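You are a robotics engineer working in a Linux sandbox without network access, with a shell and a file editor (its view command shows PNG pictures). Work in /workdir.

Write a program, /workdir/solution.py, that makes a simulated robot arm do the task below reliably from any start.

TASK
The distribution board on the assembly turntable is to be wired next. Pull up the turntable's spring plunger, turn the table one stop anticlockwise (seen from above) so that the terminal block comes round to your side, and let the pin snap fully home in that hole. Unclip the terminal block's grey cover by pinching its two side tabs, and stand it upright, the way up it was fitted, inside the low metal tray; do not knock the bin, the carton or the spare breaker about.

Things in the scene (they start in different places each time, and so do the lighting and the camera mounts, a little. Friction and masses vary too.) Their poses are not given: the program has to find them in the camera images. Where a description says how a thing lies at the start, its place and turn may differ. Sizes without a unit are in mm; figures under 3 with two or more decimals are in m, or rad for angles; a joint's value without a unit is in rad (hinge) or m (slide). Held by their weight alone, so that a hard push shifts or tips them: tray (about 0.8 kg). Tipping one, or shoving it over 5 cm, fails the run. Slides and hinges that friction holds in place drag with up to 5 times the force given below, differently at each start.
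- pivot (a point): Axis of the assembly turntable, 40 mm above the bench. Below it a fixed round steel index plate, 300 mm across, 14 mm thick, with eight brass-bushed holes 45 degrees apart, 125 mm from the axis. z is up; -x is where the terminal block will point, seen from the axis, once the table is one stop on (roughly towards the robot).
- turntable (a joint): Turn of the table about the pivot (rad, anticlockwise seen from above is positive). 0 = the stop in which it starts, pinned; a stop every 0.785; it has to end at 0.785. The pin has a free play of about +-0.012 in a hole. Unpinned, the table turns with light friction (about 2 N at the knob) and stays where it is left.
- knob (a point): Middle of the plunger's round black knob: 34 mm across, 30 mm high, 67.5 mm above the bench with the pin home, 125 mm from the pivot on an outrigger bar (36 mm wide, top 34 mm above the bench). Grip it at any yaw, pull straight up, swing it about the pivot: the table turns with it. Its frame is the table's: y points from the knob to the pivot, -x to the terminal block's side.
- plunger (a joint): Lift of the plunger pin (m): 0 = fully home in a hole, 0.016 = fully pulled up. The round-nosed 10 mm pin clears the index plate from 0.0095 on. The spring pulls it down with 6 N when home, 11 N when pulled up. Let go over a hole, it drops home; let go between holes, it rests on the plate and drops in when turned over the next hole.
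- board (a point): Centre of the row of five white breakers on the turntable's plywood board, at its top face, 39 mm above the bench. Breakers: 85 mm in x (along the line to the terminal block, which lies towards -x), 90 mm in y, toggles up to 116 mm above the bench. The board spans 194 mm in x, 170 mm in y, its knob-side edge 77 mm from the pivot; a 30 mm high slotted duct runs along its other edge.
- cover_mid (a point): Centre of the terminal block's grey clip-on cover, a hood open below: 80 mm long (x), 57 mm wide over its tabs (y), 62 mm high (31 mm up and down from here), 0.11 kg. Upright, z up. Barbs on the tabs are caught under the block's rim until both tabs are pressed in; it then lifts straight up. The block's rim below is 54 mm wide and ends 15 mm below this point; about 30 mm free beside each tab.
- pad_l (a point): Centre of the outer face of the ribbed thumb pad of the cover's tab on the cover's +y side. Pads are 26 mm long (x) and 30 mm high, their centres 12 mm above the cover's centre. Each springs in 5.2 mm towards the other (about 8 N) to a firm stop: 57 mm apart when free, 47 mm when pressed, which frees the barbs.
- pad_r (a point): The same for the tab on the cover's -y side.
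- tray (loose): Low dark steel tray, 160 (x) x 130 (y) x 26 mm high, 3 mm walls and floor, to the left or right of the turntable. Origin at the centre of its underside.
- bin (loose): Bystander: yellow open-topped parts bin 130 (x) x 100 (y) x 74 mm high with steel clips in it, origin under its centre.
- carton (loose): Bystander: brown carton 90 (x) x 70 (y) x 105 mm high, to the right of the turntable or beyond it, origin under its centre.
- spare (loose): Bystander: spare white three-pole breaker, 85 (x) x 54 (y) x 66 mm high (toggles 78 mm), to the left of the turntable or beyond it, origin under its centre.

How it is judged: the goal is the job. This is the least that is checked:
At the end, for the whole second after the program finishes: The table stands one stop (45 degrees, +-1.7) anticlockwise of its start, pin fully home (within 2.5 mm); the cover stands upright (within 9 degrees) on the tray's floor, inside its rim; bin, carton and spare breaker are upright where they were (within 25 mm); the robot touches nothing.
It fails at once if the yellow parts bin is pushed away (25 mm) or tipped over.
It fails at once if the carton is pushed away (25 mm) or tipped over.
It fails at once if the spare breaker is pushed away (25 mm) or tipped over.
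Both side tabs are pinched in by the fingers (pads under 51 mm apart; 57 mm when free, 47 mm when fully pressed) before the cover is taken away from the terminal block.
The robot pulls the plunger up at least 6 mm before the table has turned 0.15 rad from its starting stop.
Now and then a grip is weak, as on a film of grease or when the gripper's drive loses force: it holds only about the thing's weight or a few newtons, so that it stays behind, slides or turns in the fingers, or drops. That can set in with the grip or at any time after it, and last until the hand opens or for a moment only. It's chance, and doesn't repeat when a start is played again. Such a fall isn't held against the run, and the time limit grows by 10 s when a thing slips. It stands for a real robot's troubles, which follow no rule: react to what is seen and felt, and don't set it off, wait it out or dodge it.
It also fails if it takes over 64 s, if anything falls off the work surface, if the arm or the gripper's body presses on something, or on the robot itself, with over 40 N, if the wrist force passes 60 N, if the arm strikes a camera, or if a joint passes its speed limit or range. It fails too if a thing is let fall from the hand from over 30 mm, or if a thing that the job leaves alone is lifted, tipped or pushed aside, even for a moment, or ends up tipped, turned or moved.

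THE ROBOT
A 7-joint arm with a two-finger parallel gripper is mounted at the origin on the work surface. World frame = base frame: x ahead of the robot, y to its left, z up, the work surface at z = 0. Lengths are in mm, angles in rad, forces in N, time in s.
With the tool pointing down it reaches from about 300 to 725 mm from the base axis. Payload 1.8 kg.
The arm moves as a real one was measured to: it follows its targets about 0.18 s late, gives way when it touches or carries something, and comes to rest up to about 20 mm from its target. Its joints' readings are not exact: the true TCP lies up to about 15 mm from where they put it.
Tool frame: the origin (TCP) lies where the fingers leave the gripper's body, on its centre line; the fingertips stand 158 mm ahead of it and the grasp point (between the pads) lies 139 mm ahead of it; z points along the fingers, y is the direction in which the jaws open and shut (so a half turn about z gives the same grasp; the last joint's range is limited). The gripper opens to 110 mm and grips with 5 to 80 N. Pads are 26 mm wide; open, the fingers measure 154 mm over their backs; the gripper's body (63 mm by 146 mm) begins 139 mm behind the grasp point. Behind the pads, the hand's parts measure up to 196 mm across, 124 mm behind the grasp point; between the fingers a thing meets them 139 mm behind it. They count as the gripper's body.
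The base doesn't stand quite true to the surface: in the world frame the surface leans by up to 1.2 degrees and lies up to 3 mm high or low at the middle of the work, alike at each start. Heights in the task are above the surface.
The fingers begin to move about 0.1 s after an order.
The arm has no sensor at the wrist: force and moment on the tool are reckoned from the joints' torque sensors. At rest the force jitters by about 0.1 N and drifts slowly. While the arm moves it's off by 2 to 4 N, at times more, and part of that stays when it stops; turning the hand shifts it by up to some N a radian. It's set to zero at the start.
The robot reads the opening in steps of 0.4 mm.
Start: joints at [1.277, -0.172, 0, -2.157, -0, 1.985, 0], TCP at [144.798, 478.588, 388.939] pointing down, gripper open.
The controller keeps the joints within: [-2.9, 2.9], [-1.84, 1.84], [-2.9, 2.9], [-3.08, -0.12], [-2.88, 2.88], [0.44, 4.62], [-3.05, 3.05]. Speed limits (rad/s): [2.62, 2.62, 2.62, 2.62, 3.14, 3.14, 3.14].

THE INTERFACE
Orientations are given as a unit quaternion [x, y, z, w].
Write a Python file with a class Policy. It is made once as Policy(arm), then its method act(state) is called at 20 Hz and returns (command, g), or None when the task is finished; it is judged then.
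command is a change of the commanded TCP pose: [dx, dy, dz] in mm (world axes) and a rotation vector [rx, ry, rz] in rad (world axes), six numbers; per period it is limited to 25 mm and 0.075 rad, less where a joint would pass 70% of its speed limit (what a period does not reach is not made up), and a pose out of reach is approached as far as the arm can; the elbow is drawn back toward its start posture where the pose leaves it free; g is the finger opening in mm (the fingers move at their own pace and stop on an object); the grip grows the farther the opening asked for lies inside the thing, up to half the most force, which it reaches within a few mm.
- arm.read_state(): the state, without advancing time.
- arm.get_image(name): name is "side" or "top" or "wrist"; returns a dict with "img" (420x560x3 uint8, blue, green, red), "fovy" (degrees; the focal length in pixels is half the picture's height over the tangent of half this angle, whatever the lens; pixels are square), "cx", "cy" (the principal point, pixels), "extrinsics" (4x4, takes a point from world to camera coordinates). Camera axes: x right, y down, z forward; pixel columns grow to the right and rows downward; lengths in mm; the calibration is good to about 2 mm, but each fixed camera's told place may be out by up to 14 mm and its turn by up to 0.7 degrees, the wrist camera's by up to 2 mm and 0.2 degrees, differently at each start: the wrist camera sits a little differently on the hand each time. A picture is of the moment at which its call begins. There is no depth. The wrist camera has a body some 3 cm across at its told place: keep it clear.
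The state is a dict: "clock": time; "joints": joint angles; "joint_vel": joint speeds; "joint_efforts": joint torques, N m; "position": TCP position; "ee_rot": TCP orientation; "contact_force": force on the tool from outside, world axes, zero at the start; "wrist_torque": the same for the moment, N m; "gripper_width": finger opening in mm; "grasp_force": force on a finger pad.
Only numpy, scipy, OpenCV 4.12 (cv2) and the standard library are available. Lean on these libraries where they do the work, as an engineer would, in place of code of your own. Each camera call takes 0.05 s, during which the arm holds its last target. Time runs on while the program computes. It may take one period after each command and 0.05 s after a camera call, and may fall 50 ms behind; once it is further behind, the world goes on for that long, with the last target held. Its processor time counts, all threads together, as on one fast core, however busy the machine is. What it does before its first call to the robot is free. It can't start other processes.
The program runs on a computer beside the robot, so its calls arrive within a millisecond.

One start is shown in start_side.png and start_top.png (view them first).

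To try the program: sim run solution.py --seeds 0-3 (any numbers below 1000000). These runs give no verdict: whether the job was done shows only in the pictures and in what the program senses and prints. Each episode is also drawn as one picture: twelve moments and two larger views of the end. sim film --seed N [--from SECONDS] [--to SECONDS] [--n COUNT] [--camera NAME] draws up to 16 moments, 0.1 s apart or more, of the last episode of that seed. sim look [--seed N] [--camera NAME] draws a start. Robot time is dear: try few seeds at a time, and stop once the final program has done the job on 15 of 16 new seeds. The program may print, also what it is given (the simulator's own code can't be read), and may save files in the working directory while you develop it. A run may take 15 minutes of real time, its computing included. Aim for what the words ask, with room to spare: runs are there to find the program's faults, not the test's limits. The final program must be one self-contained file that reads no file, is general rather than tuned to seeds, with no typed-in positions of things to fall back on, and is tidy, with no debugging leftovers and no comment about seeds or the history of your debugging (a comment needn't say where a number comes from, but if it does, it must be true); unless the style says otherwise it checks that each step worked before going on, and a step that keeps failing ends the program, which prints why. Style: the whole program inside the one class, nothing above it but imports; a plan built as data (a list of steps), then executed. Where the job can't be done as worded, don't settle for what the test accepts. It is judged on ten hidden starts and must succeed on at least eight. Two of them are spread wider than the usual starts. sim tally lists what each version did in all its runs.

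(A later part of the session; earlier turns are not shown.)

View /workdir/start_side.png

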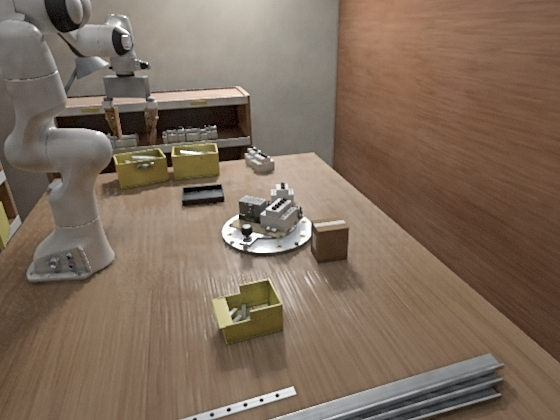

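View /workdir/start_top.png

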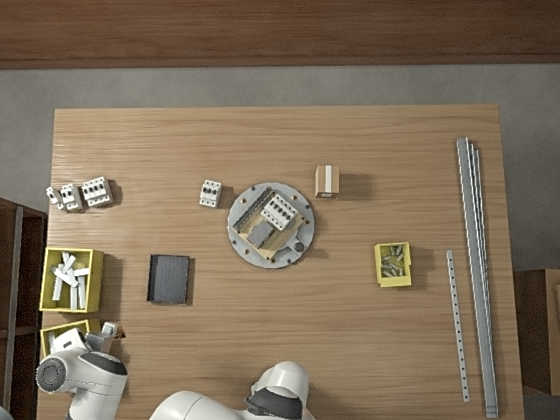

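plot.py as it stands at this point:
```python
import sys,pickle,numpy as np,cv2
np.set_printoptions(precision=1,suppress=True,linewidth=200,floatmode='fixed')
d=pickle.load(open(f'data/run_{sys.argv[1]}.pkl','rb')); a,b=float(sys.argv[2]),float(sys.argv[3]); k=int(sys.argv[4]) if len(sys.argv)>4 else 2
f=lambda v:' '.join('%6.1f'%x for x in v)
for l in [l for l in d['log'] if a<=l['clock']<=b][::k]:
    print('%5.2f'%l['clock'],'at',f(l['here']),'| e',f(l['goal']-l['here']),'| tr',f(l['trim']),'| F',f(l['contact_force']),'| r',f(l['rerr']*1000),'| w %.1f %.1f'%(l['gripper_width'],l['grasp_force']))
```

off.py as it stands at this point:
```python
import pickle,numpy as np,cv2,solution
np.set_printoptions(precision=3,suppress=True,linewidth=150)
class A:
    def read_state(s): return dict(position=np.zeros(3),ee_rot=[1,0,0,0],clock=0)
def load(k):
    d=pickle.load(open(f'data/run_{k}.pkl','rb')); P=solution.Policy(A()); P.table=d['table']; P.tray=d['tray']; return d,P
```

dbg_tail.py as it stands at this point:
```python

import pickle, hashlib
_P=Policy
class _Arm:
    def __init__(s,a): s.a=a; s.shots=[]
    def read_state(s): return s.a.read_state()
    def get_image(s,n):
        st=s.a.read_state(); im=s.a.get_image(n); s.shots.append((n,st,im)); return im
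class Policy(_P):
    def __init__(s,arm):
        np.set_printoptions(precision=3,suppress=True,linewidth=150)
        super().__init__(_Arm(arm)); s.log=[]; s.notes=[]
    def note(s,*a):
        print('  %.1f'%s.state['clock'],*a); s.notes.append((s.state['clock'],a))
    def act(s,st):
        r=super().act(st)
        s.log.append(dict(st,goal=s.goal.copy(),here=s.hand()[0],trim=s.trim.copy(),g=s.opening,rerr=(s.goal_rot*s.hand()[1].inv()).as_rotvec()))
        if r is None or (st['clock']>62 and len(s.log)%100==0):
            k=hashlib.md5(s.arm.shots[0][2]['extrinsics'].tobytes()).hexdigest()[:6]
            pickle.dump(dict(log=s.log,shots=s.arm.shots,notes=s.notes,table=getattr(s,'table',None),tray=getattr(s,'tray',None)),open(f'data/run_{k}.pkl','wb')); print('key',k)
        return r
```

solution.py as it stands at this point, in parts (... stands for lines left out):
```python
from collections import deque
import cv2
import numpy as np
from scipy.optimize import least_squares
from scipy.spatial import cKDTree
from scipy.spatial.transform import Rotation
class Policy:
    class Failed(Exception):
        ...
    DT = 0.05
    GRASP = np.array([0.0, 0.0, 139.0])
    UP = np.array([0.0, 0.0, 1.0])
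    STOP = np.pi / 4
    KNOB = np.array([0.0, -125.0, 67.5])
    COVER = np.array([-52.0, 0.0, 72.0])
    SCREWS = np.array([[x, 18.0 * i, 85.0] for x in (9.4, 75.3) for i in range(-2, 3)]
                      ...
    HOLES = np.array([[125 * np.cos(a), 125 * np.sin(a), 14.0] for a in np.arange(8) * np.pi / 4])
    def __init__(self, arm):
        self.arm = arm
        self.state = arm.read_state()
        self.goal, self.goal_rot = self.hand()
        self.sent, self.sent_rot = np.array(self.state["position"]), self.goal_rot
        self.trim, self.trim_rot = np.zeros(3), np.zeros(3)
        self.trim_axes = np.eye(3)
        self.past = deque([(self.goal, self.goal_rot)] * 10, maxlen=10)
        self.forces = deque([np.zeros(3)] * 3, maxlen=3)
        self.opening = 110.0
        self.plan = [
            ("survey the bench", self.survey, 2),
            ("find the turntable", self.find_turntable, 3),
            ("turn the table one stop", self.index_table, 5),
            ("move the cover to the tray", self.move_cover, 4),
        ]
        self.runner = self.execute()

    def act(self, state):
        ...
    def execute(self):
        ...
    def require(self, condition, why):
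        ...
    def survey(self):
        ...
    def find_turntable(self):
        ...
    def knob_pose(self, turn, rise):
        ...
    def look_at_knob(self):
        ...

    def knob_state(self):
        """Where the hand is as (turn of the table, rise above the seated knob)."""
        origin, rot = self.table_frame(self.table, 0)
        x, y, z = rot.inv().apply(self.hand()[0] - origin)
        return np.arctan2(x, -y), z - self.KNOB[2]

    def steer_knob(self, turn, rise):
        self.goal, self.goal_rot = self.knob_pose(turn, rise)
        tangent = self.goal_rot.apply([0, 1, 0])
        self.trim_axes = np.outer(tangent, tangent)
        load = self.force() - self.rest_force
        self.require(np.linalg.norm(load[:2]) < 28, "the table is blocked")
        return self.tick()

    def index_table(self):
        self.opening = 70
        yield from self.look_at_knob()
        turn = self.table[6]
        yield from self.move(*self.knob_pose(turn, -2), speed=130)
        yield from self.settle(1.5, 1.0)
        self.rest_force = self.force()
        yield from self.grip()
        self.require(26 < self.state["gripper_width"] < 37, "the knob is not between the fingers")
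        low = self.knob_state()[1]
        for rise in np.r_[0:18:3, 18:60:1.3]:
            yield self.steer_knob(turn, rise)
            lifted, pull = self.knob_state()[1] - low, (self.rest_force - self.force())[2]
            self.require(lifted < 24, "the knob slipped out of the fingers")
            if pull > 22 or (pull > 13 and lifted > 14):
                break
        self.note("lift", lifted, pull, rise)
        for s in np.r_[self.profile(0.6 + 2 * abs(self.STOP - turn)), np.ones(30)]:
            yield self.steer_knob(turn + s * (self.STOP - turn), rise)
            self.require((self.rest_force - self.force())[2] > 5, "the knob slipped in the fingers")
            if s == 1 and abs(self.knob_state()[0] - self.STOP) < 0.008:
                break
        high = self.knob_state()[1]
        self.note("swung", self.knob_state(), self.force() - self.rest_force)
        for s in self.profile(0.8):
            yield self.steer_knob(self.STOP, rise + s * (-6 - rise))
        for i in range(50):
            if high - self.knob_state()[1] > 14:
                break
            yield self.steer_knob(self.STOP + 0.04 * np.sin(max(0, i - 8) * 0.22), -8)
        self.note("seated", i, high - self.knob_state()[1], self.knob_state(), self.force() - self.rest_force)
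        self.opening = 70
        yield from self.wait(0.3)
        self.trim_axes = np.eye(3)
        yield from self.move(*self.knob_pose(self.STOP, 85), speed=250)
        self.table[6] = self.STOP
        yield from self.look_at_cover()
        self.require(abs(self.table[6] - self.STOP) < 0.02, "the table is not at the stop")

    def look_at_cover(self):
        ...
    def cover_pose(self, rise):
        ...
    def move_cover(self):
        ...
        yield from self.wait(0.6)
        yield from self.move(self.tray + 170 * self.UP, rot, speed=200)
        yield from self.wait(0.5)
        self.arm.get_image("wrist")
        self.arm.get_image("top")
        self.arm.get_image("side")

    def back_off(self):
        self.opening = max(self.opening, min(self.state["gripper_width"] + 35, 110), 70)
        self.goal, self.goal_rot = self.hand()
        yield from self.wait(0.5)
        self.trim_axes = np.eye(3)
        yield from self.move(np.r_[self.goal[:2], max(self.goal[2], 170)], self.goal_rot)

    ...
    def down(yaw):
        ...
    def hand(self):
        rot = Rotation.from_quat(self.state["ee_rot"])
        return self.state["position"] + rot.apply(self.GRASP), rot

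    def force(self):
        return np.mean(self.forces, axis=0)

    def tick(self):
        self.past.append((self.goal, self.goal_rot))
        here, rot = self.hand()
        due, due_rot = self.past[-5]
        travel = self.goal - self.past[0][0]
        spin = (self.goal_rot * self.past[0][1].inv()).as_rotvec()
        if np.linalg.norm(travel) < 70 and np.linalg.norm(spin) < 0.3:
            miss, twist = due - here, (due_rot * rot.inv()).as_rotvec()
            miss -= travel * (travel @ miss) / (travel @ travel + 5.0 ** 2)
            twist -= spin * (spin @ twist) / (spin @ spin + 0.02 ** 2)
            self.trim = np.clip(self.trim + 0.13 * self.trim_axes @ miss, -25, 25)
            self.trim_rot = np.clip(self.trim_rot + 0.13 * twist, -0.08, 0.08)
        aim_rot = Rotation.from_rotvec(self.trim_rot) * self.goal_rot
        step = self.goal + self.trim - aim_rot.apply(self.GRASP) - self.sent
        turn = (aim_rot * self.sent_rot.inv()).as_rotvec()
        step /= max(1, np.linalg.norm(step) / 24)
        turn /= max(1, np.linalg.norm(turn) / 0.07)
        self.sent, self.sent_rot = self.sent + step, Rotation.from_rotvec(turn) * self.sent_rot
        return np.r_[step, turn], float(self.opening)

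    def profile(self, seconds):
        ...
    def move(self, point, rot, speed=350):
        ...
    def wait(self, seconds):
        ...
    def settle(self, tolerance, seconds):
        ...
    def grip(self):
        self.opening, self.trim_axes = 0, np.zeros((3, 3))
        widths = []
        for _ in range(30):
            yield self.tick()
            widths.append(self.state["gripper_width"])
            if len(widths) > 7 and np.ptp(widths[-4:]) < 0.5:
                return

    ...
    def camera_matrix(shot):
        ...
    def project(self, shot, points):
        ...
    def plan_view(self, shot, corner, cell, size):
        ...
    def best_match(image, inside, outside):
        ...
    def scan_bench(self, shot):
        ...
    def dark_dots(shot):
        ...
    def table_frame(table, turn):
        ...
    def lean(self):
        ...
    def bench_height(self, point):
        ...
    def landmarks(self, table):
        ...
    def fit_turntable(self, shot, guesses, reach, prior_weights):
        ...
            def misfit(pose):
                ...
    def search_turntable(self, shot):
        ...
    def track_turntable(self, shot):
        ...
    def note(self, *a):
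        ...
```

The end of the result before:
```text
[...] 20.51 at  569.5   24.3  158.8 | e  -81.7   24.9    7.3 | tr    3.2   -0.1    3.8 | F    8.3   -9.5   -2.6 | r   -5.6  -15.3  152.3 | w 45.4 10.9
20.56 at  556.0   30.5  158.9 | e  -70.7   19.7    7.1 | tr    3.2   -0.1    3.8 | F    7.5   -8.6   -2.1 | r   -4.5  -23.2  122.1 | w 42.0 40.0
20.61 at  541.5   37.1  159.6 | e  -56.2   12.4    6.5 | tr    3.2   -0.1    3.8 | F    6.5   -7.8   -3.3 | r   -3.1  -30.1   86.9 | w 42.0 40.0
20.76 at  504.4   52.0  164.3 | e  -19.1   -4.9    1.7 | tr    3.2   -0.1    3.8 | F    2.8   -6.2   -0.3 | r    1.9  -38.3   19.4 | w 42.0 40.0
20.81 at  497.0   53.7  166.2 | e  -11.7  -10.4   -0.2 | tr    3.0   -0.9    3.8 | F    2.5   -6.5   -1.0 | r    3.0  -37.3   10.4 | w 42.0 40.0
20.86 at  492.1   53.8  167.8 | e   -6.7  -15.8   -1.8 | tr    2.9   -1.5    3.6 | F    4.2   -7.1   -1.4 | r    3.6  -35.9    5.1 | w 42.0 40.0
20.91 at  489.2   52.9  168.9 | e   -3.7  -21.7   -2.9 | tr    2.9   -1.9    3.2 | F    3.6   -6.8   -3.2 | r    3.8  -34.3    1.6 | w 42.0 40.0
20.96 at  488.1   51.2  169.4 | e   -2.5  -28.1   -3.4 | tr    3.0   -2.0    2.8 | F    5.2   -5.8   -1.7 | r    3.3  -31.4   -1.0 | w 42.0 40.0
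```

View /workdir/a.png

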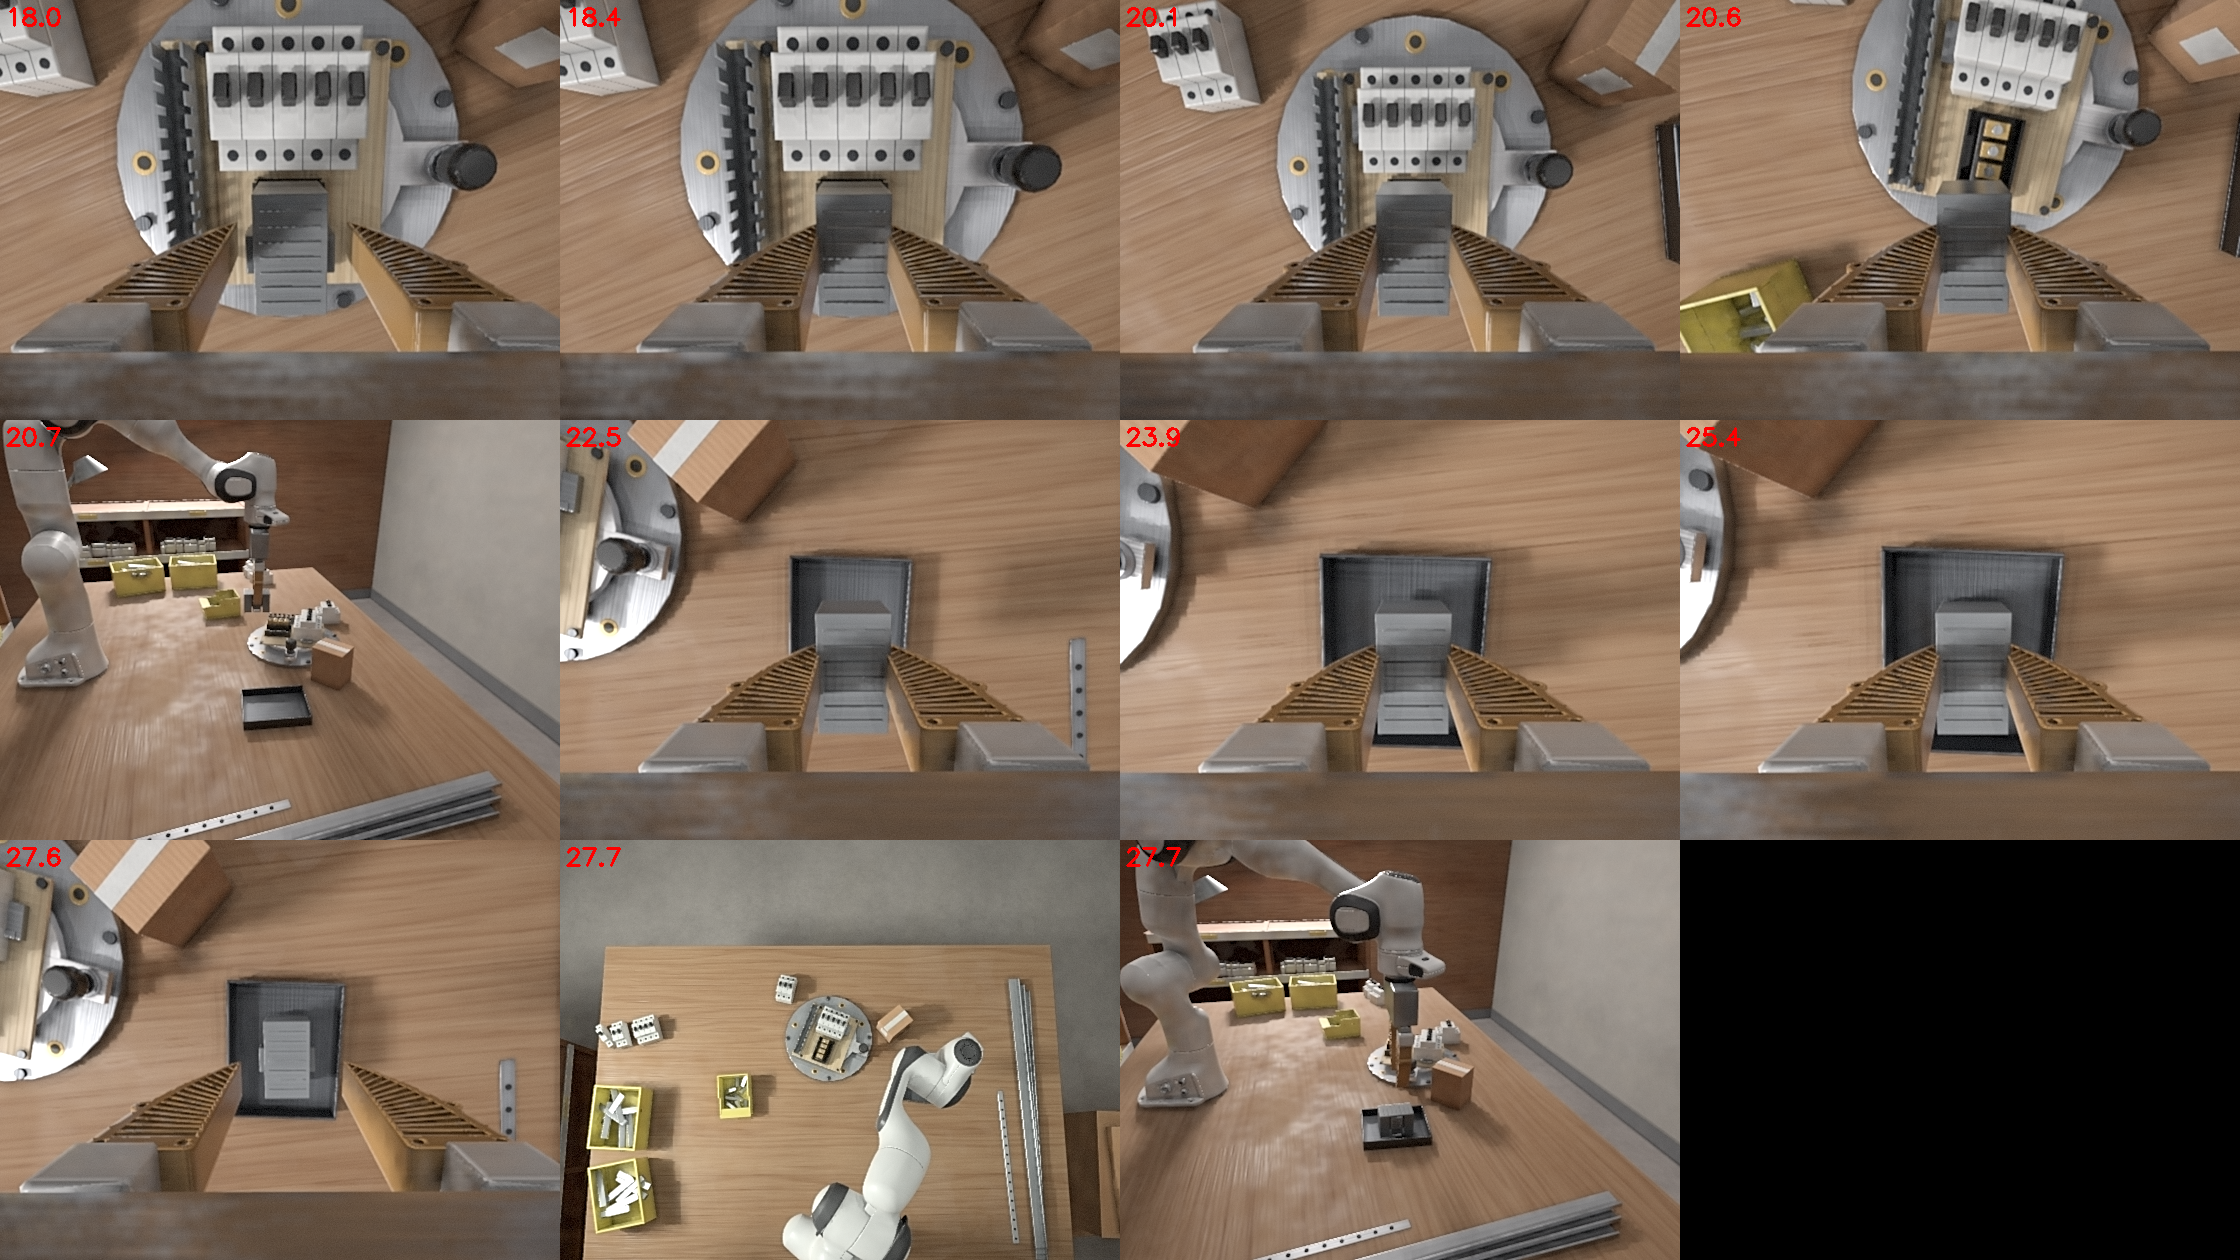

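```bash
cd /workdir; python3 - <<'E'
s=open('solution.py').read()
a=s.index("    def steer_knob"); b=s.index("    def back_off")
s=s[:a]+'''    def steer_knob(self, turn, rise, lead):
        self.goal, self.goal_rot = self.knob_pose(turn, rise)
        self.goal = self.goal + self.goal_rot.apply([0, lead, 0])
        self.require(np.linalg.norm(self.load()[:2]) < 30, "the table is blocked")
        return self.tick()

    def index_table(self):
        self.opening = 70
        yield from self.look_at_knob()
        turn = self.table[6]
        yield from self.move(*self.knob_pose(turn, -2), speed=130)
        yield from self.settle(1.5, 0.8)
        yield from self.grip()
        self.require(26 < self.state["gripper_width"] < 37, "the knob is not between the fingers")
        low = self.knob_state()[1]
        for rise in np.r_[0:24:3, 24:70:1.5]:
            yield self.steer_knob(turn, rise, 0)
            lifted, pull = self.knob_state()[1] - low, -self.load()[2]
            self.require(lifted < 24, "the knob slipped out of the fingers")
            if pull > 20 or (pull > 13 and lifted > 14):
                break
        self.note("lift", lifted, pull, rise)
        lead, high = 0.0, self.knob_state()[1]
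        asked = deque([turn] * 5, maxlen=5)
        for s in np.r_[self.profile(0.6 + 2 * abs(self.STOP - turn)), np.ones(30)]:
            asked.append(turn + s * (self.STOP - turn))
            yield self.steer_knob(asked[-1], rise, lead)
            now, height = self.knob_state()
            lead = np.clip(lead + 15 * (asked[0] - now), -70, 70)
            high = max(high, height)
            self.require(-self.load()[2] > 4 and height - low < 26, "the knob slipped in the fingers")
            if s == 1 and abs(now - self.STOP) < 0.012:
                break
        self.note("swung", self.knob_state(), self.load(), lead)
        for s in np.r_[self.profile(0.6), np.ones(6)]:
            yield self.steer_knob(self.STOP, rise + s * (-3 - rise), lead)
            if s == 1 and high - self.knob_state()[1] > 14: break
        side = 1
        for i in range(70):
            now, height = self.knob_state()
            if high - height > 14:
                break
            if abs(now - self.STOP) > 0.025 or i == 0:
                side = np.sign(self.STOP - now)
            lead = np.clip(lead + 1.5 * side, -70, 70)
            yield self.steer_knob(self.STOP, -5, lead)
        seated = high - self.knob_state()[1] > 14
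        self.note("seated", i, high - self.knob_state()[1], self.knob_state(), self.load(), lead)
        for s in self.profile(0.3):
            yield self.steer_knob(self.STOP, -2, (1 - s) * lead)
        self.require(seated, "the pin did not snap home")
        yield from self.release(70)
        yield from self.move(*self.knob_pose(self.STOP, 85), speed=250)
        self.table[6] = self.STOP
        yield from self.look_at_cover()
        self.require(abs(self.table[6] - self.STOP) < 0.022, "the table is not at the stop")

    def look_at_cover(self):
        self.opening = 80
        yield from self.move(*self.cover_pose(75))
        yield from self.settle(3, 1.0)
        self.table = self.track_turntable(self.arm.get_image("wrist"))

    def cover_pose(self, rise):
        origin, rot = self.table_frame(self.table, self.table[6])
        return origin + rot.apply(self.COVER + (10 + rise) * self.UP), rot * self.down(0)

    def holding(self, motion):
        for command in motion:
            yield command
            self.require(self.state["gripper_width"] > 36, "the cover is lost")

    def move_cover(self):
        yield from self.move(*self.cover_pose(0), speed=130)
        yield from self.settle(1.5, 0.8)
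        yield from self.grip()
        self.arm.get_image("wrist")
        self.require(38 < self.state["gripper_width"] < 47.5, "the tabs are not pinched")
        self.trimming = True
        point, rot = self.cover_pose(66)
        self.carrying = True
        yield from self.holding(self.move(point, rot, speed=110))
        yield from self.holding(self.wait(0.15))
        self.arm.get_image("wrist")
        yield from self.holding(self.move(point - rot.apply([100, 0, 0]), rot, speed=250))
        self.arm.get_image("wrist")
        rot = self.lean() * self.down(self.tray_yaw)
        yield from self.holding(self.move(self.tray + 150 * self.UP, rot, speed=300))
        self.arm.get_image("wrist")
        yield from self.holding(self.move(self.tray + 80 * self.UP, rot, speed=150))
        yield from self.holding(self.wait(0.3))
        self.arm.get_image("wrist")
        self.rest_force = self.force()
        for _ in range(50):
            self.goal = self.goal - self.UP * 2
            yield self.tick()
            if self.load()[2] > 5: break
        self.note("down", self.hand()[0] - self.tray)
        self.goal = np.r_[self.goal[:2], self.hand()[0][2]]
        yield from self.wait(0.15)
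        self.carrying = False
        yield from self.release(76)
        yield from self.move(self.tray + 170 * self.UP, rot, speed=200)
        self.opening = 110
        yield from self.wait(0.4)
        self.arm.get_image("wrist")

'''+s[b:]
s=s.replace("self.trim_axes = np.eye(3)","self.trimming = True").replace("0.13 * self.trim_axes @ miss","0.13 * miss")
s=s.replace("if np.linalg.norm(travel) < 70","if self.trimming and np.linalg.norm(travel) < 70")
s=s.replace("self.opening, self.trim_axes = 0, np.zeros((3, 3))","self.opening, self.trimming, self.rest_force = 0, False, self.force()")
s=s.replace("    def tick(self):","""    def load(self):
        return self.force() - self.rest_force

    def release(self, opening):
        self.opening = opening
        yield from self.wait(0.35)
        self.trimming = True

    def tick(self):""")
s=s.replace('self.move_cover, 4)','self.move_cover, 1)')
open('solution.py','w').write(s)
E
cat solution.py dbg_tail.py > dbg.py
cat > slips.py <<'E'
import sys,pickle,numpy as np
for k in sys.argv[1:]:
    L=pickle.load(open(f'data/run_{k}.pkl','rb'))['log']; t0=None; o=[]
    for l in L:
        if l['g']!=0: t0=None; continue
        if t0 is None: t0=l['clock']
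        if l['clock']-t0>.4 and (l['grasp_force']<33 or l['gripper_width']<20): o.append((round(l['clock'],1),round(l['grasp_force']),round(l['gripper_width'])))
    print(k,len(o),o[::max(1,len(o)//5)])
E
sim run dbg.py --seeds 1,4-10 | grep -v drawn | tee out.txt | sed 's/np.float64//g'; python3 slips.py $(grep -oP 'key \K\w+' out.txt)
```

```text
seed 1: ran (25.46 s, 0.21 s of it while the program computed)
  peaks (forces smoothed over 0.04 s; joint_speed as a share of its limit): {'wrist_N': 21.19, 'joint_speed': 0.47}
  printed:
      2.4 fit [496.933  91.666   1.978  -0.012  -0.015  -0.391  -0.001] 12 5
      4.3 fit [494.379  92.574   0.324  -0.015  -0.015  -0.386  -0.001] 12 3
      7.5 lift 16.49227711810181 13.806955718693692 45.0
      10.0 swung ((0.7756190403848634), (15.308271409986801)) [ -6.789  -3.552 -12.443] 33.14713306638638
      10.6 seated 0 16.835437327023683 ((0.803945282667806), (-1.4563198619693907)) [-4.544 -2.314  5.279] 33.14713306638638
      14.2 fit [495.138  94.404   2.421  -0.018  -0.014  -0.385   0.793] 11 3
      22.2 down [-1.32  -2.3   46.898]
    Done in 24.1 s.
    key c6cebc
seed 4: ran (25.7 s, 0.2 s of it while the program computed)
  peaks (forces smoothed over 0.04 s; joint_speed as a share of its limit): {'wrist_N': 19.05, 'joint_speed': 0.48}
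  printed:
      3.1 fit [576.342 -79.558  -0.127  -0.017  -0.018  -1.126   0.001] 13 5
      4.8 fit [575.707 -75.62    0.974  -0.016  -0.017  -1.121   0.002] 12 3
      8.0 lift 14.657865503806306 13.58967781019505 43.5
      10.3 swung ((0.7744709491291691), (14.586623643409382)) [ -4.509  -0.228 -14.057] 15.465400781549963
      10.9 seated 0 17.381818317506912 ((0.7888295766862334), (-2.259764942797446)) [-6.331  1.41  -2.719] 15.465400781549963
      14.7 fit [576.398 -76.195   2.199  -0.019  -0.014  -1.122   0.796] 12 3
      22.5 down [-1.954 -1.916 51.326]
    Done in 24.4 s.
    key 3b0078
seed 5: ran (26.73 s, 0.18 s of it while the program computed)
  peaks (forces smoothed over 0.04 s; joint_speed as a share of its limit): {'wrist_N': 22.65, 'joint_speed': 0.48}
  printed:
      2.8 fit [536.331  -5.977   0.307  -0.012  -0.017  -0.955   0.001] 13 5
      4.5 fit [535.088  -2.44    1.195  -0.012  -0.019  -0.951   0.001] 12 3
      7.7 lift 16.460992357368823 14.293895706206419 45.0
      10.2 swung ((0.7741497459638054), (14.951237933731065)) [ -7.87    0.473 -15.1  ] 23.282370585517207
      10.8 seated 0 17.255770485541376 ((0.7811179000715619), (-1.9226588027995888)) [-10.481   0.845  -3.893] 23.282370585517207
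      14.8 fit [535.176  -3.635   2.352  -0.017  -0.012  -0.951   0.797] 11 3
      23.5 down [-1.048  2.335 44.687]
    Done in 25.4 s.
    key 646f8a
seed 6: ran (25.81 s, 0.16 s of it while the program computed)
  peaks (forces smoothed over 0.04 s; joint_speed as a share of its limit): {'wrist_N': 20.59, 'joint_speed': 0.47}
  printed:
      3.0 fit [545.14  -60.172   2.727  -0.018  -0.019  -0.878   0.001] 12 5
      4.7 fit [544.167 -56.437   2.812  -0.017  -0.017  -0.874   0.002] 12 3
      7.9 lift 16.61420511694925 15.622770274902607 46.5
      10.3 swung ((0.7752741462130925), (14.636139793846482)) [ -9.461   0.414 -13.647] 20.2587691685424
      10.9 seated 0 17.533310266179583 ((0.7925796126965885), (-2.406165464664312)) [-11.386   0.787  -1.532] 20.2587691685424
      14.5 fit [544.133 -56.296   4.686  -0.02   -0.012  -0.874   0.799] 12 3
      22.6 down [-1.529  2.313 43.244]
    Done in 24.5 s.
    key 97596a
seed 7: ran (25.6 s, 0.15 s of it while the program computed)
  peaks (forces smoothed over 0.04 s; joint_speed as a share of its limit): {'wrist_N': 19.95, 'joint_speed': 0.48}
  printed:
      2.8 fit [626.361  51.866   2.741  -0.017  -0.021  -1.003   0.001] 13 5
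      4.5 fit [625.433  56.329   3.336  -0.015  -0.022  -0.999   0.001] 12 3
      7.8 lift 16.655856090372822 14.938805686545454 48.0
      10.3 swung ((0.7734237681751363), (14.985258219877494)) [ -8.424   2.358 -16.736] 25.382325049187376
      10.9 seated 0 17.60926111131515 ((0.7882897501043966), (-1.8669903016865277)) [-6.81   2.118 -6.143] 25.382325049187376
      14.7 fit [626.273  56.501   4.473  -0.018  -0.018  -1.      0.798] 12 3
      22.4 down [-0.015 -1.405 50.696]
    Done in 24.2 s.
    key c0b97e
seed 8: ran (25.46 s, 0.21 s of it while the program computed)
  peaks (forces smoothed over 0.04 s; joint_speed as a share of its limit): {'wrist_N': 19.66, 'joint_speed': 0.46}
  printed:
      2.8 fit [605.883  51.585   2.289  -0.019  -0.02   -0.527  -0.   ] 12 5
      4.6 fit [604.364  54.633   1.814  -0.019  -0.018  -0.525   0.002] 12 3
      7.8 lift 16.59574213678887 14.457213516285265 49.5
      10.2 swung ((0.7756542466641856), (15.519060276719884)) [ -5.159  -4.637 -16.259] 25.924806005924083
      10.8 seated 0 17.22097471765973 ((0.7951042664237032), (-1.4783509958671033)) [-2.183 -3.667 -6.248] 25.924806005924083
      14.4 fit [604.783  55.729   4.456  -0.023  -0.015  -0.526   0.795] 11 3
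      22.3 down [-2.609 -2.61  50.756]
    Done in 24.1 s.
    key f99e42
seed 9: ran (26.02 s, 0.17 s of it while the program computed)
  peaks (forces smoothed over 0.04 s; joint_speed as a share of its limit): {'wrist_N': 18.95, 'joint_speed': 0.45}
  printed:
      3.2 fit [634.453 -56.341   3.763  -0.02   -0.015  -0.537   0.001] 13 5
      4.9 fit [633.319 -52.654   3.647  -0.016  -0.015  -0.533   0.002] 12 3
      8.3 lift 16.66690589373617 14.54584993476719 49.5
      10.6 swung ((0.7750713930943458), (15.552733894966934)) [ -6.673   0.028 -15.446] 20.179799882838342
      11.2 seated 0 16.95799319048666 ((0.7962255944288347), (-1.4012492793690399)) [-8.602 -0.002 -4.498] 20.179799882838342
      14.8 fit [634.072 -53.074   5.141  -0.026  -0.014  -0.533   0.797] 11 3
      22.7 down [-0.747  2.451 41.402]
    Done in 24.7 s.
    key 7e672c
seed 10: ran (25.98 s, 0.13 s of it while the program computed)
  peaks (forces smoothed over 0.04 s; joint_speed as a share of its limit): {'wrist_N': 20.64, 'joint_speed': 0.48}
  printed:
      2.9 fit [572.907 -17.642   0.789  -0.013  -0.019  -1.067  -0.   ] 12 5
      4.6 fit [572.072 -13.565   1.38   -0.012  -0.02   -1.064   0.001] 12 3
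      7.8 lift 16.611909590921243 13.686293810471108 46.5
      10.2 swung ((0.774531874011815), (14.93769075003631)) [ -9.515  -0.529 -13.45 ] 22.84638148954292
      10.8 seated 0 17.570424757501712 ((0.7913355068211572), (-2.139892163239466)) [-7.263 -1.257 -1.877] 22.84638148954292
      14.6 fit [573.608 -12.806   2.507  -0.015  -0.018  -1.065   0.798] 12 3
      22.8 down [-1.836 -3.447 50.514]
    Done in 24.6 s.
    key 533c61
8 run
c6cebc 0 []
3b0078 0 []
646f8a 0 []
97596a 2 [(16.5, 4, 53), (16.6, 21, 44)]
c0b97e 0 []
f99e42 0 []
7e672c 0 []
533c61 0 []
```

```bash
cd /workdir; python3 plot.py 97596a 15.9 18.3 2; python3 plot.py c6cebc 9.5 12.2 2;python3 - <<'E'
import pickle,cv2,numpy as np,re
ks=re.findall(r'key (\w+)',open('out.txt').read()); o=[]
for k in ks:
    S=pickle.load(open(f'data/run_{k}.pkl','rb'))['shots']; o.append(np.vstack([S[i][2]['img'][80:350,160:420] for i in (-6,-5,-2,-1)]))
cv2.imwrite('a.png',np.hstack(o))
E
```

View /workdir/a.png

```text
15.91 at  489.9  -50.2   86.8 | e    1.4   -0.5   -0.8 | tr    5.9   -1.4    3.2 | F    2.9   -4.2   -0.5 | r   -0.7   -2.3   -0.7 | w 80.1 0.0
16.01 at  490.7  -50.4   87.2 | e    0.7   -0.4   -1.2 | tr    6.0   -1.4    3.0 | F    2.7   -5.0   -0.7 | r   -0.2   -0.4   -0.8 | w 80.1 0.0
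16.11 at  491.1  -50.6   87.3 | e    0.2   -0.2   -1.3 | tr    6.0   -1.4    3.0 | F    1.9   -4.7   -0.3 | r    0.2    0.7   -0.6 | w 80.1 0.0
16.21 at  491.3  -50.6   87.4 | e    0.0   -0.2   -1.4 | tr    6.0   -1.4    3.0 | F    2.0   -1.6    0.8 | r    0.4    1.3   -0.7 | w 54.1 2.4
16.31 at  492.4  -47.0   87.9 | e   -1.1   -3.7   -1.9 | tr    6.0   -1.4    3.0 | F    1.1   -7.0   -0.8 | r   -0.4    3.1   -2.7 | w 43.1 40.0
16.41 at  492.2  -48.0   87.8 | e   -0.9   -2.8   -1.3 | tr    5.9   -1.8    2.8 | F    2.0   -5.1   -0.6 | r    1.1    2.7   -1.1 | w 43.1 40.0
16.56 at  492.0  -49.7   87.7 | e   -0.8   -1.0    2.3 | tr    5.7   -2.1    2.5 | F    2.1    4.2    8.3 | r    1.2    2.6    2.2 | w 43.8 21.0
16.66 at  493.1  -48.4   88.4 | e   -1.9   -2.1    8.3 | tr    5.3   -2.7    2.3 | F    3.3   -5.0   -2.1 | r    0.5    4.7    0.8 | w 42.3 40.0
16.76 at  493.1  -49.3   88.4 | e   -2.0   -1.1   17.3 | tr    4.8   -3.1    2.3 | F    3.3   -3.1   -2.6 | r    0.6    4.8    2.5 | w 42.3 40.0
16.86 at  493.3  -49.2   88.8 | e   -2.3   -0.9   27.5 | tr    4.3   -3.5    2.4 | F    1.2   -4.7   -3.2 | r    0.6    5.0    2.4 | w 42.3 40.0
16.96 at  493.3  -49.2   91.0 | e   -2.5   -0.7   36.0 | tr    3.8   -3.9    2.5 | F    1.0   -3.8   -3.5 | r    0.8    2.5    2.3 | w 42.3 40.0
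17.06 at  493.3  -49.3   97.7 | e   -2.6   -0.4   39.4 | tr    3.2   -4.2    2.5 | F    1.3   -3.4   -3.0 | r    1.4   -1.7    2.3 | w 42.3 40.0
17.16 at  493.3  -49.7  107.9 | e   -2.7    0.2   37.1 | tr    2.6   -4.4    2.6 | F   -0.6   -3.2   -1.5 | r    2.8   -4.5    2.8 | w 42.3 40.0
17.26 at  493.3  -50.5  119.8 | e   -2.7    1.1   30.4 | tr    2.0   -4.3    2.6 | F   -0.0   -4.0   -2.0 | r    4.5   -4.0    4.1 | w 42.3 40.0
17.36 at  496.2  -52.0  132.0 | e   -5.6    2.6   19.9 | tr    0.8   -3.9    2.7 | F    2.7   -4.4   -0.7 | r    6.9    7.8    6.2 | w 42.3 40.0
17.46 at  497.7  -53.8  141.8 | e   -7.2    4.4   10.1 | tr   -0.9   -2.9    2.8 | F    1.9   -4.7   -0.2 | r    8.6   16.8    9.5 | w 42.3 40.0
17.56 at  497.0  -54.7  147.1 | e   -7.9    5.4    4.9 | tr   -2.6   -1.6    2.8 | F    1.1   -5.0   -0.9 | r    9.4   19.5   11.3 | w 42.3 40.0
17.71 at  494.9  -54.1  148.4 | e  -16.9    5.6    3.4 | tr   -2.8   -0.5    3.1 | F    1.8   -4.8   -2.8 | r    9.3   14.7   10.4 | w 42.3 40.0
17.81 at  493.1  -53.1  147.8 | e  -34.7    6.1    3.7 | tr   -2.7    0.5    4.1 | F    2.2   -5.3   -2.1 | r    8.8    8.9    9.0 | w 42.3 40.0
17.91 at  488.3  -52.1  146.8 | e  -53.6    6.9    4.5 | tr   -2.7    1.3    5.4 | F    4.3   -4.6   -0.5 | r    8.4    0.8    7.8 | w 42.3 40.0
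18.01 at  476.7  -51.0  145.4 | e  -64.4    7.4    5.6 | tr   -2.7    1.6    6.1 | F    2.3   -5.5   -2.1 | r    8.5   -8.4    7.0 | w 42.3 40.0
18.11 at  458.0  -49.8  145.0 | e  -61.4    7.4    5.7 | tr   -2.7    1.6    6.1 | F    2.2   -4.7   -2.1 | r    9.3  -17.5    5.3 | w 42.3 40.0
18.21 at  435.7  -48.6  146.4 | e  -44.9    6.7    4.2 | tr   -2.7    1.6    6.1 | F    2.8   -3.8   -0.4 | r   10.8  -22.8    4.3 | w 42.3 40.0
 9.51 at  531.7  -27.3   85.5 | e   36.9   17.6   29.9 | tr    6.0    0.6    1.9 | F   -5.9   -2.5  -11.6 | r    9.0  -46.5   51.0 | w 30.2 40.0
 9.61 at  535.5  -26.1   85.5 | e   34.7   17.3   29.9 | tr    6.0    0.6    1.9 | F   -6.4   -1.7  -10.9 | r    9.2  -48.1   32.3 | w 30.2 40.0
 9.71 at  538.4  -25.1   85.6 | e   32.5   16.6   29.9 | tr    6.0    0.6    1.9 | F   -5.8   -1.6  -11.1 | r    9.1  -49.3   14.1 | w 30.2 40.0
 9.81 at  540.2  -24.4   85.6 | e   31.1   16.1   29.9 | tr    6.0    0.6    1.9 | F   -8.3   -2.9  -10.8 | r    9.0  -50.5    2.6 | w 30.2 40.0
 9.91 at  541.2  -24.0   85.5 | e   30.5   15.9   29.9 | tr    6.0    0.6    1.9 | F   -8.7   -2.8  -11.8 | r    8.8  -51.7   -2.9 | w 30.2 40.0
10.01 at  541.7  -23.9   85.5 | e   30.2   15.8   26.7 | tr    6.0    0.6    1.9 | F   -8.5   -3.2  -12.4 | r    8.6  -52.2   -5.1 | w 30.2 40.0
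10.11 at  541.8  -23.8   85.5 | e   30.2   15.6   18.0 | tr    6.0    0.6    1.9 | F   -8.2   -3.5  -11.7 | r    8.4  -52.6   -6.2 | w 30.2 40.0
10.21 at  541.6  -23.8   84.5 | e   30.5   15.4    7.0 | tr    6.0    0.6    1.9 | F   -5.2   -3.9  -11.6 | r    8.3  -54.2   -6.3 | w 30.2 40.0
10.31 at  541.6  -23.8   81.7 | e   30.8   15.2   -2.2 | tr    6.0    0.6    1.9 | F   -4.4   -2.9   -9.9 | r    8.3  -57.3   -6.4 | w 30.2 40.0
10.41 at  542.0  -23.8   75.6 | e   30.5   15.1   -4.9 | tr    6.0    0.6    1.9 | F   -3.0   -1.3   -6.5 | r    8.5  -59.1   -6.8 | w 30.2 40.0
10.51 at  543.3  -23.6   68.2 | e   29.2   14.8   -0.7 | tr    6.0    0.6    1.9 | F   -9.8    1.3   28.3 | r    9.0  -59.2   -7.9 | w 30.2 40.0
10.61 at  545.2  -22.6   68.6 | e   19.7   10.7   -0.2 | tr    6.0    0.6    1.9 | F   -6.8   -0.5    2.8 | r    8.7  -56.1  -10.3 | w 30.2 40.0
10.71 at  545.2  -22.7   68.6 | e    4.4    4.3   -0.3 | tr    6.0    0.6    1.9 | F   -6.7   -0.2    4.1 | r    8.5  -56.2  -11.7 | w 30.2 40.0
10.81 at  545.0  -22.9   68.5 | e   -3.0    1.3   -0.3 | tr    6.0    0.6    1.9 | F   -3.8    2.4    5.9 | r    8.0  -55.3  -13.1 | w 30.2 40.0
10.91 at  544.6  -22.9   68.4 | e   -2.6    1.3   -0.2 | tr    6.0    0.6    1.9 | F    0.4    4.7    3.3 | r    6.8  -44.4  -14.8 | w 30.2 40.0
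11.01 at  545.0  -22.6   68.2 | e   -3.0    1.0    0.0 | tr    6.0    0.6    1.9 | F    3.4    4.5   -0.4 | r    4.0  -27.8  -12.8 | w 39.3 0.0
11.11 at  546.7  -22.8   67.0 | e   -4.7    1.2    1.2 | tr    6.0    0.6    1.9 | F    3.4    4.9   -1.7 | r    2.4  -15.0  -10.0 | w 65.0 0.0
11.21 at  546.7  -23.2   66.0 | e   -4.7    1.6    4.0 | tr    5.5    0.9    2.1 | F    3.0    3.7   -0.7 | r    1.9  -12.2   -8.8 | w 69.6 0.0
11.31 at  546.7  -23.4   65.8 | e   -4.9    2.0   17.4 | tr    4.3    1.3    2.2 | F    3.0    3.3   -0.8 | r    1.7  -11.6   -8.4 | w 69.9 0.0
11.41 at  547.1  -23.2   66.6 | e   -5.7    2.1   39.0 | tr    3.0    1.7    2.2 | F    2.8    3.5   -1.1 | r    1.3  -10.1   -8.4 | w 69.9 0.0
11.51 at  549.7  -22.8   72.0 | e   -8.6    2.1   57.7 | tr    1.2    2.1    2.2 | F    4.0    3.2   -2.2 | r    1.1   -0.2   -8.9 | w 69.9 0.0
11.61 at  551.1  -22.1   85.4 | e  -10.3    1.7   62.9 | tr    1.2    2.1    2.2 | F    2.6    4.1   -2.7 | r    0.3    9.7   -9.5 | w 69.9 0.0
11.71 at  549.1  -21.2  106.8 | e   -8.4    0.9   48.4 | tr    1.2    2.1    2.2 | F    2.3    2.9   -2.1 | r   -1.3   11.8   -9.8 | w 69.9 0.0
11.81 at  547.8  -20.4  131.5 | e   -7.8    0.7   23.7 | tr    0.3    2.0    2.2 | F    1.8    2.6    0.7 | r   -2.5   17.5  -20.8 | w 69.9 0.0
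11.91 at  547.1  -20.0  150.3 | e   -9.0    2.2    4.9 | tr   -1.2    1.8    2.1 | F    3.1    4.1    0.9 | r   -2.5   27.4  -52.8 | w 76.0 0.0
12.01 at  545.4  -19.6  158.7 | e  -10.5    5.0   -3.5 | tr   -2.7    1.8    1.6 | F    2.8    3.0    0.9 | r   -1.6   29.9  -99.0 | w 79.4 0.0
12.11 at  543.1  -18.6  159.2 | e  -12.6    8.2   -3.9 | tr   -3.7    1.6    0.4 | F    3.0    2.6    0.2 | r   -1.0   23.7 -143.5 | w 79.8 0.0
```

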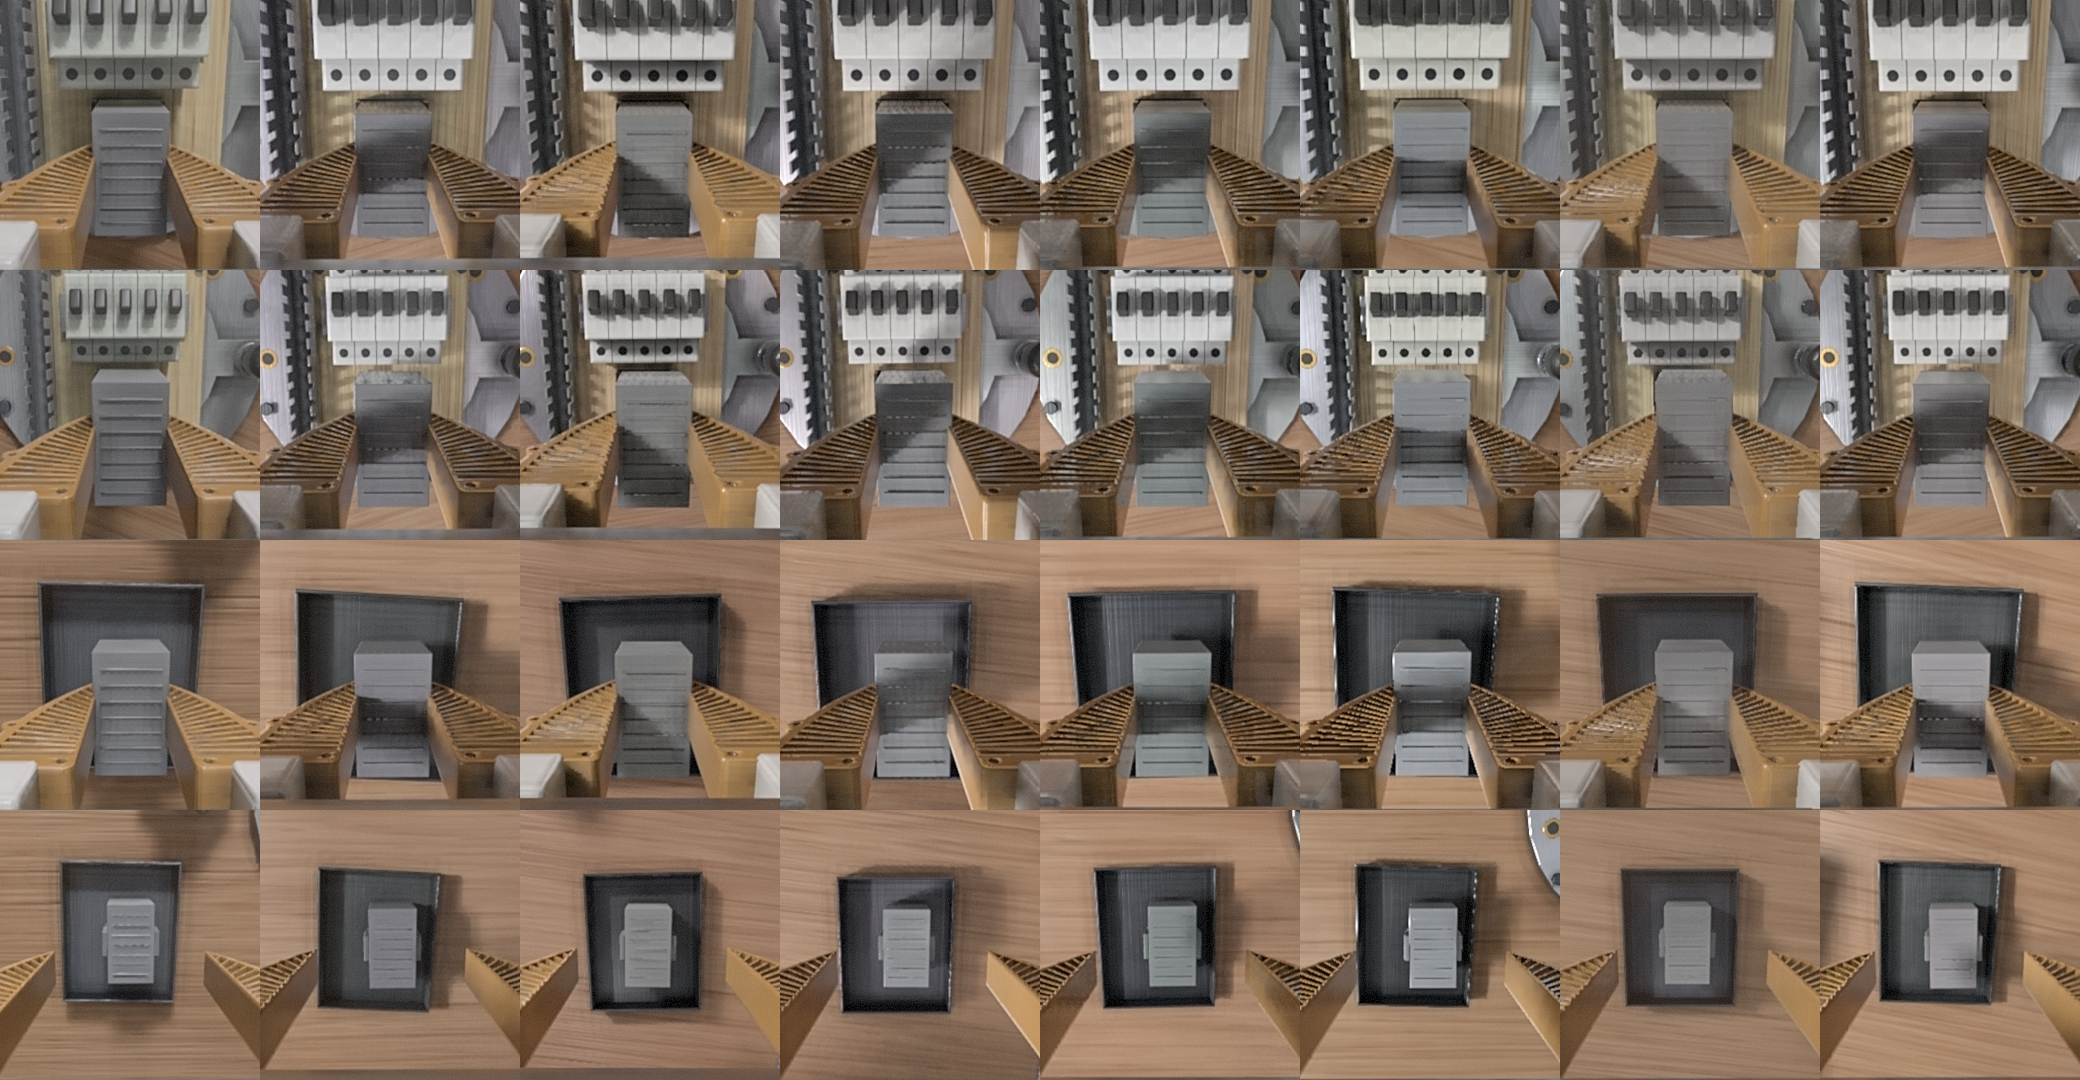

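```bash
cd /workdir; cat > vis.py <<'E'
from off import *
from scipy.spatial.transform import Rotation
import time
class V(solution.Policy):
    def rectify(self, shot, centre, rot, half, cell):
        count = 2 * round(half / cell) + 1
        axes = rot.as_matrix()[:, :2] * cell
        grid = np.vstack([np.c_[axes, centre - axes.sum(1) * (count // 2)], [0, 0, 1]])
        return cv2.warpPerspective(shot["img"], self.camera_matrix(shot) @ grid, (count, count),
                                   flags=cv2.INTER_LINEAR | cv2.WARP_INVERSE_MAP, borderMode=cv2.BORDER_REPLICATE)
    @staticmethod
    def greyness(image):
        image = cv2.GaussianBlur(image.astype(np.float32), (0, 0), 0.7)
        warmth = (image[..., 2] - image[..., 0]) / (image.sum(2) + 30)
        return np.clip(1.5 - 2 * warmth / np.median(warmth[:len(image)//2]), 0, 1)
    def cues(self, shot):
        return dict(shot, img=np.dstack([cv2.GaussianBlur(shot["img"].astype(np.float32),(0,0),0.7), self.greyness(shot["img"])]))
    def face_scores(self, view, length, width, cell):
        colour, grey = view[..., :3], view[..., 3]
        a, b = round(length / cell / 2), round(width / cell / 2)
        band = cv2.blur(colour, (3, 3))
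        def step(axis):
            d = cv2.absdiff(np.roll(band, 2, axis), np.roll(band, -2, axis))
            return np.minimum(cv2.transform(d, np.ones((1, 3)) / 3) / 30, 1)
        across, along = step(1), step(0)
        ends, sides = cv2.blur(across, (1, 2 * b - 3)), cv2.blur(along, (2 * a - 3, 1))
        outline = (np.roll(ends, a, 1) * np.roll(ends, -a, 1) * np.roll(sides, b, 0) * np.roll(sides, -b, 0)) ** 0.25
        plain = cv2.blur(grey * (1 - along), (2 * a - 5, 2 * b - 5))
        return (outline * plain)[a:-a, a:-a]
    def find_face(self, shots, near, reach, size, top, yaws, cell=1.5):
        best=[]
        for yaw in yaws:
            rot = self.lean() * Rotation.from_euler("z", yaw)
            centre = np.r_[near[:2], self.bench_height(near) + top]
            s = np.mean([self.face_scores(self.rectify(shot, centre, rot, reach + size[0] / 2, cell), *size, cell) for shot in shots], 0)
            _, score, _, (i, j) = cv2.minMaxLoc(s)
            best.append((score, yaw, centre + rot.apply([(i - len(s) // 2) * cell, (j - len(s) // 2) * cell, 0])))
        return max(best, key=lambda b: b[0])
if __name__=='__main__':
  import glob
  for f in sorted(glob.glob('data/run_*')):
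    d,P=load(f[9:15]); P.__class__=V
    W=[s for s in d['shots'] if s[0]=='wrist']
    for im,near,tops in ((W[-1][2],P.tray,(57,65,73)),(W[2][2],P.cover_pose(0)[0],(95,103,111)),(W[-5][2],P.cover_pose(0)[0],(103,))):
        c=P.cues(im); t=time.time(); o=[]
        for size,top in [((80,46),z) for z in tops]+[((80,62),tops[-1]-20),((62,46),tops[-1]+10)]:
            s,y,p=P.find_face([c],near,60,size,top,np.radians(np.arange(-90,90,6))); o.append('%.2f %4d %4d %4d |'%(s,np.degrees(y),*(p-near)[:2]))
        print(f[9:15],*o,round(time.time()-t,2))
E
python3 vis.py
```

```text
3b0078 0.89    0   -3   -2 | 0.90    0    0   -2 | 0.89    0    1   -2 | 0.60    0   -3  -13 | 0.54   -6   11   -1 | 0.1
3b0078 0.62  -18   -2    0 | 0.68  -18   -1    0 | 0.68  -18    1    0 | 0.43  -18   -1    8 | 0.46  -18    9   -1 | 0.1
3b0078 0.43  -18   11    1 | 0.54  -24    0   -5 | 0.45   84    2   -4 | 0.06
533c61 0.83   12   -1   -5 | 0.83   12    0   -4 | 0.83   12    3   -2 | 0.58   12    0  -13 | 0.65   12   12    1 | 0.1
533c61 0.45  -12   -2    0 | 0.47  -18    0    0 | 0.46  -18   -8    2 | 0.39   78  -24   15 | 0.45  -18   13   -2 | 0.1
533c61 0.44  -12    6  -10 | 0.59  -18    2   -2 | 0.45  -90    2   -1 | 0.06
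646f8a 0.87    6   -1   -1 | 0.89    6    0   -1 | 0.88    6    0   -1 | 0.61    6   -3    4 | 0.52    6   -1    0 | 0.1
646f8a 0.70   -6   -1    0 | 0.73   -6    1    0 | 0.72   -6    4    0 | 0.47   -6   -2    7 | 0.69  -12   18    0 | 0.1
646f8a 0.45   48   13   -5 | 0.59   -6    0   -5 | 0.53   78   21   -9 | 0.06
7e672c 0.91    6    0   -1 | 0.91    6    1   -1 | 0.92    6    2    0 | 0.55    6   -1    2 | 0.63    6   14    1 | 0.1
7e672c 0.59   18   -2    0 | 0.67   18    0    1 | 0.70   18    0    1 | 0.41   12   -4    5 | 0.62   12   16    6 | 0.1
7e672c 0.45  -72   28   -9 | 0.52   12    9   -8 | 0.54  -78   25    0 | 0.06
97596a 0.91    6   -5    0 | 0.91    6   -2    0 | 0.91    6   -1    0 | 0.61    6   -4    2 | 0.62    6   11    1 | 0.1
97596a 0.60   -6   -2    0 | 0.66   -6    0    0 | 0.68   -6    1    0 | 0.43   -6    8    8 | 0.61    0  -11    2 | 0.1
97596a 0.54   -6   -4  -13 | 0.68   -6   -8   -8 | 0.52  -90   11   -8 | 0.06
c0b97e 0.86    0   -3   -2 | 0.86    0   -1   -2 | 0.86    0    0   -2 | 0.59    0   -3  -13 | 0.59    0   10   -1 | 0.1
c0b97e 0.52  -12   -2    0 | 0.55  -12   -1    0 | 0.54  -12    1    0 | 0.38   72  -24   11 | 0.45  -12    9    1 | 0.1
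c0b97e 0.50  -12   -4   -5 | 0.54  -12  -20    5 | 0.47   -6   15   -7 | 0.06
c62055 0.90   -6   -2    0 | 0.91   -6   -1    0 | 0.92   -6   -1    0 | 0.59  -90    2  -16 | 0.60   -6    7    0 | 0.1
c62055 0.58  -18   -2    0 | 0.61  -18   -1    0 | 0.60  -24    1    0 | 0.43  -24    9    0 | 0.54  -12  -12    4 | 0.1
c62055 0.49  -12  -54   17 | 0.66  -12  -55   25 | 0.52  -90  -55   25 | 0.06
c6cebc 0.75    0   -1   -2 | 0.77    0    0   -2 | 0.84    0    5   -2 | 0.56    0   -1  -10 | 0.62    0   49   -1 | 0.1
c6cebc 0.57   24   -1    0 | 0.66   24    0    0 | 0.65   24    2    1 | 0.52   24  -15   -8 | 0.58   24   12    4 | 0.1
c6cebc 0.48   24  -27   -7 | 0.63   24   30    8 | 0.56   24  -29  -10 | 0.06
d53013 0.91   12    0   -2 | 0.91   12    0   -2 | 0.91   12    2   -2 | 0.55   12    0  -10 | 0.64   18   -3   -2 | 0.09
d53013 0.48    6   -4    0 | 0.50    6   -1    0 | 0.50    6    1    0 | 0.44    6   12   10 | 0.51   12   11    2 | 0.1
d53013 0.49   84  -37    3 | 0.50   -6  -59   -5 | 0.53  -84  -39   -1 | 0.06
f2cc80 0.91    0   -5   -1 | 0.92    0   -2   -1 | 0.92    0    0   -1 | 0.67    0   -7   -8 | 0.54   -6   10   -1 | 0.1
f2cc80 0.48  -18    8   -2 | 0.52  -18    5   -1 | 0.50  -18    8   -2 | 0.39  -18    9    6 | 0.46  -24    9    0 | 0.1
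f2cc80 0.46    0  -55   35 | 0.57   -6  -57   22 | 0.45   78  -36   21 | 0.06
f99e42 0.89    0   -1   -4 | 0.89    0    1   -4 | 0.87    0    2   -4 | 0.61    0   -4  -13 | 0.69    0    8    0 | 0.09
f99e42 0.56   18   -2    0 | 0.58   18   -1    0 | 0.57   18    0    1 | 0.42   18   -5    7 | 0.49   12   19    8 | 0.09
f99e42 0.52   18   13   -6 | 0.59   12   32    3 | 0.57  -84   26    4 | 0.06
```

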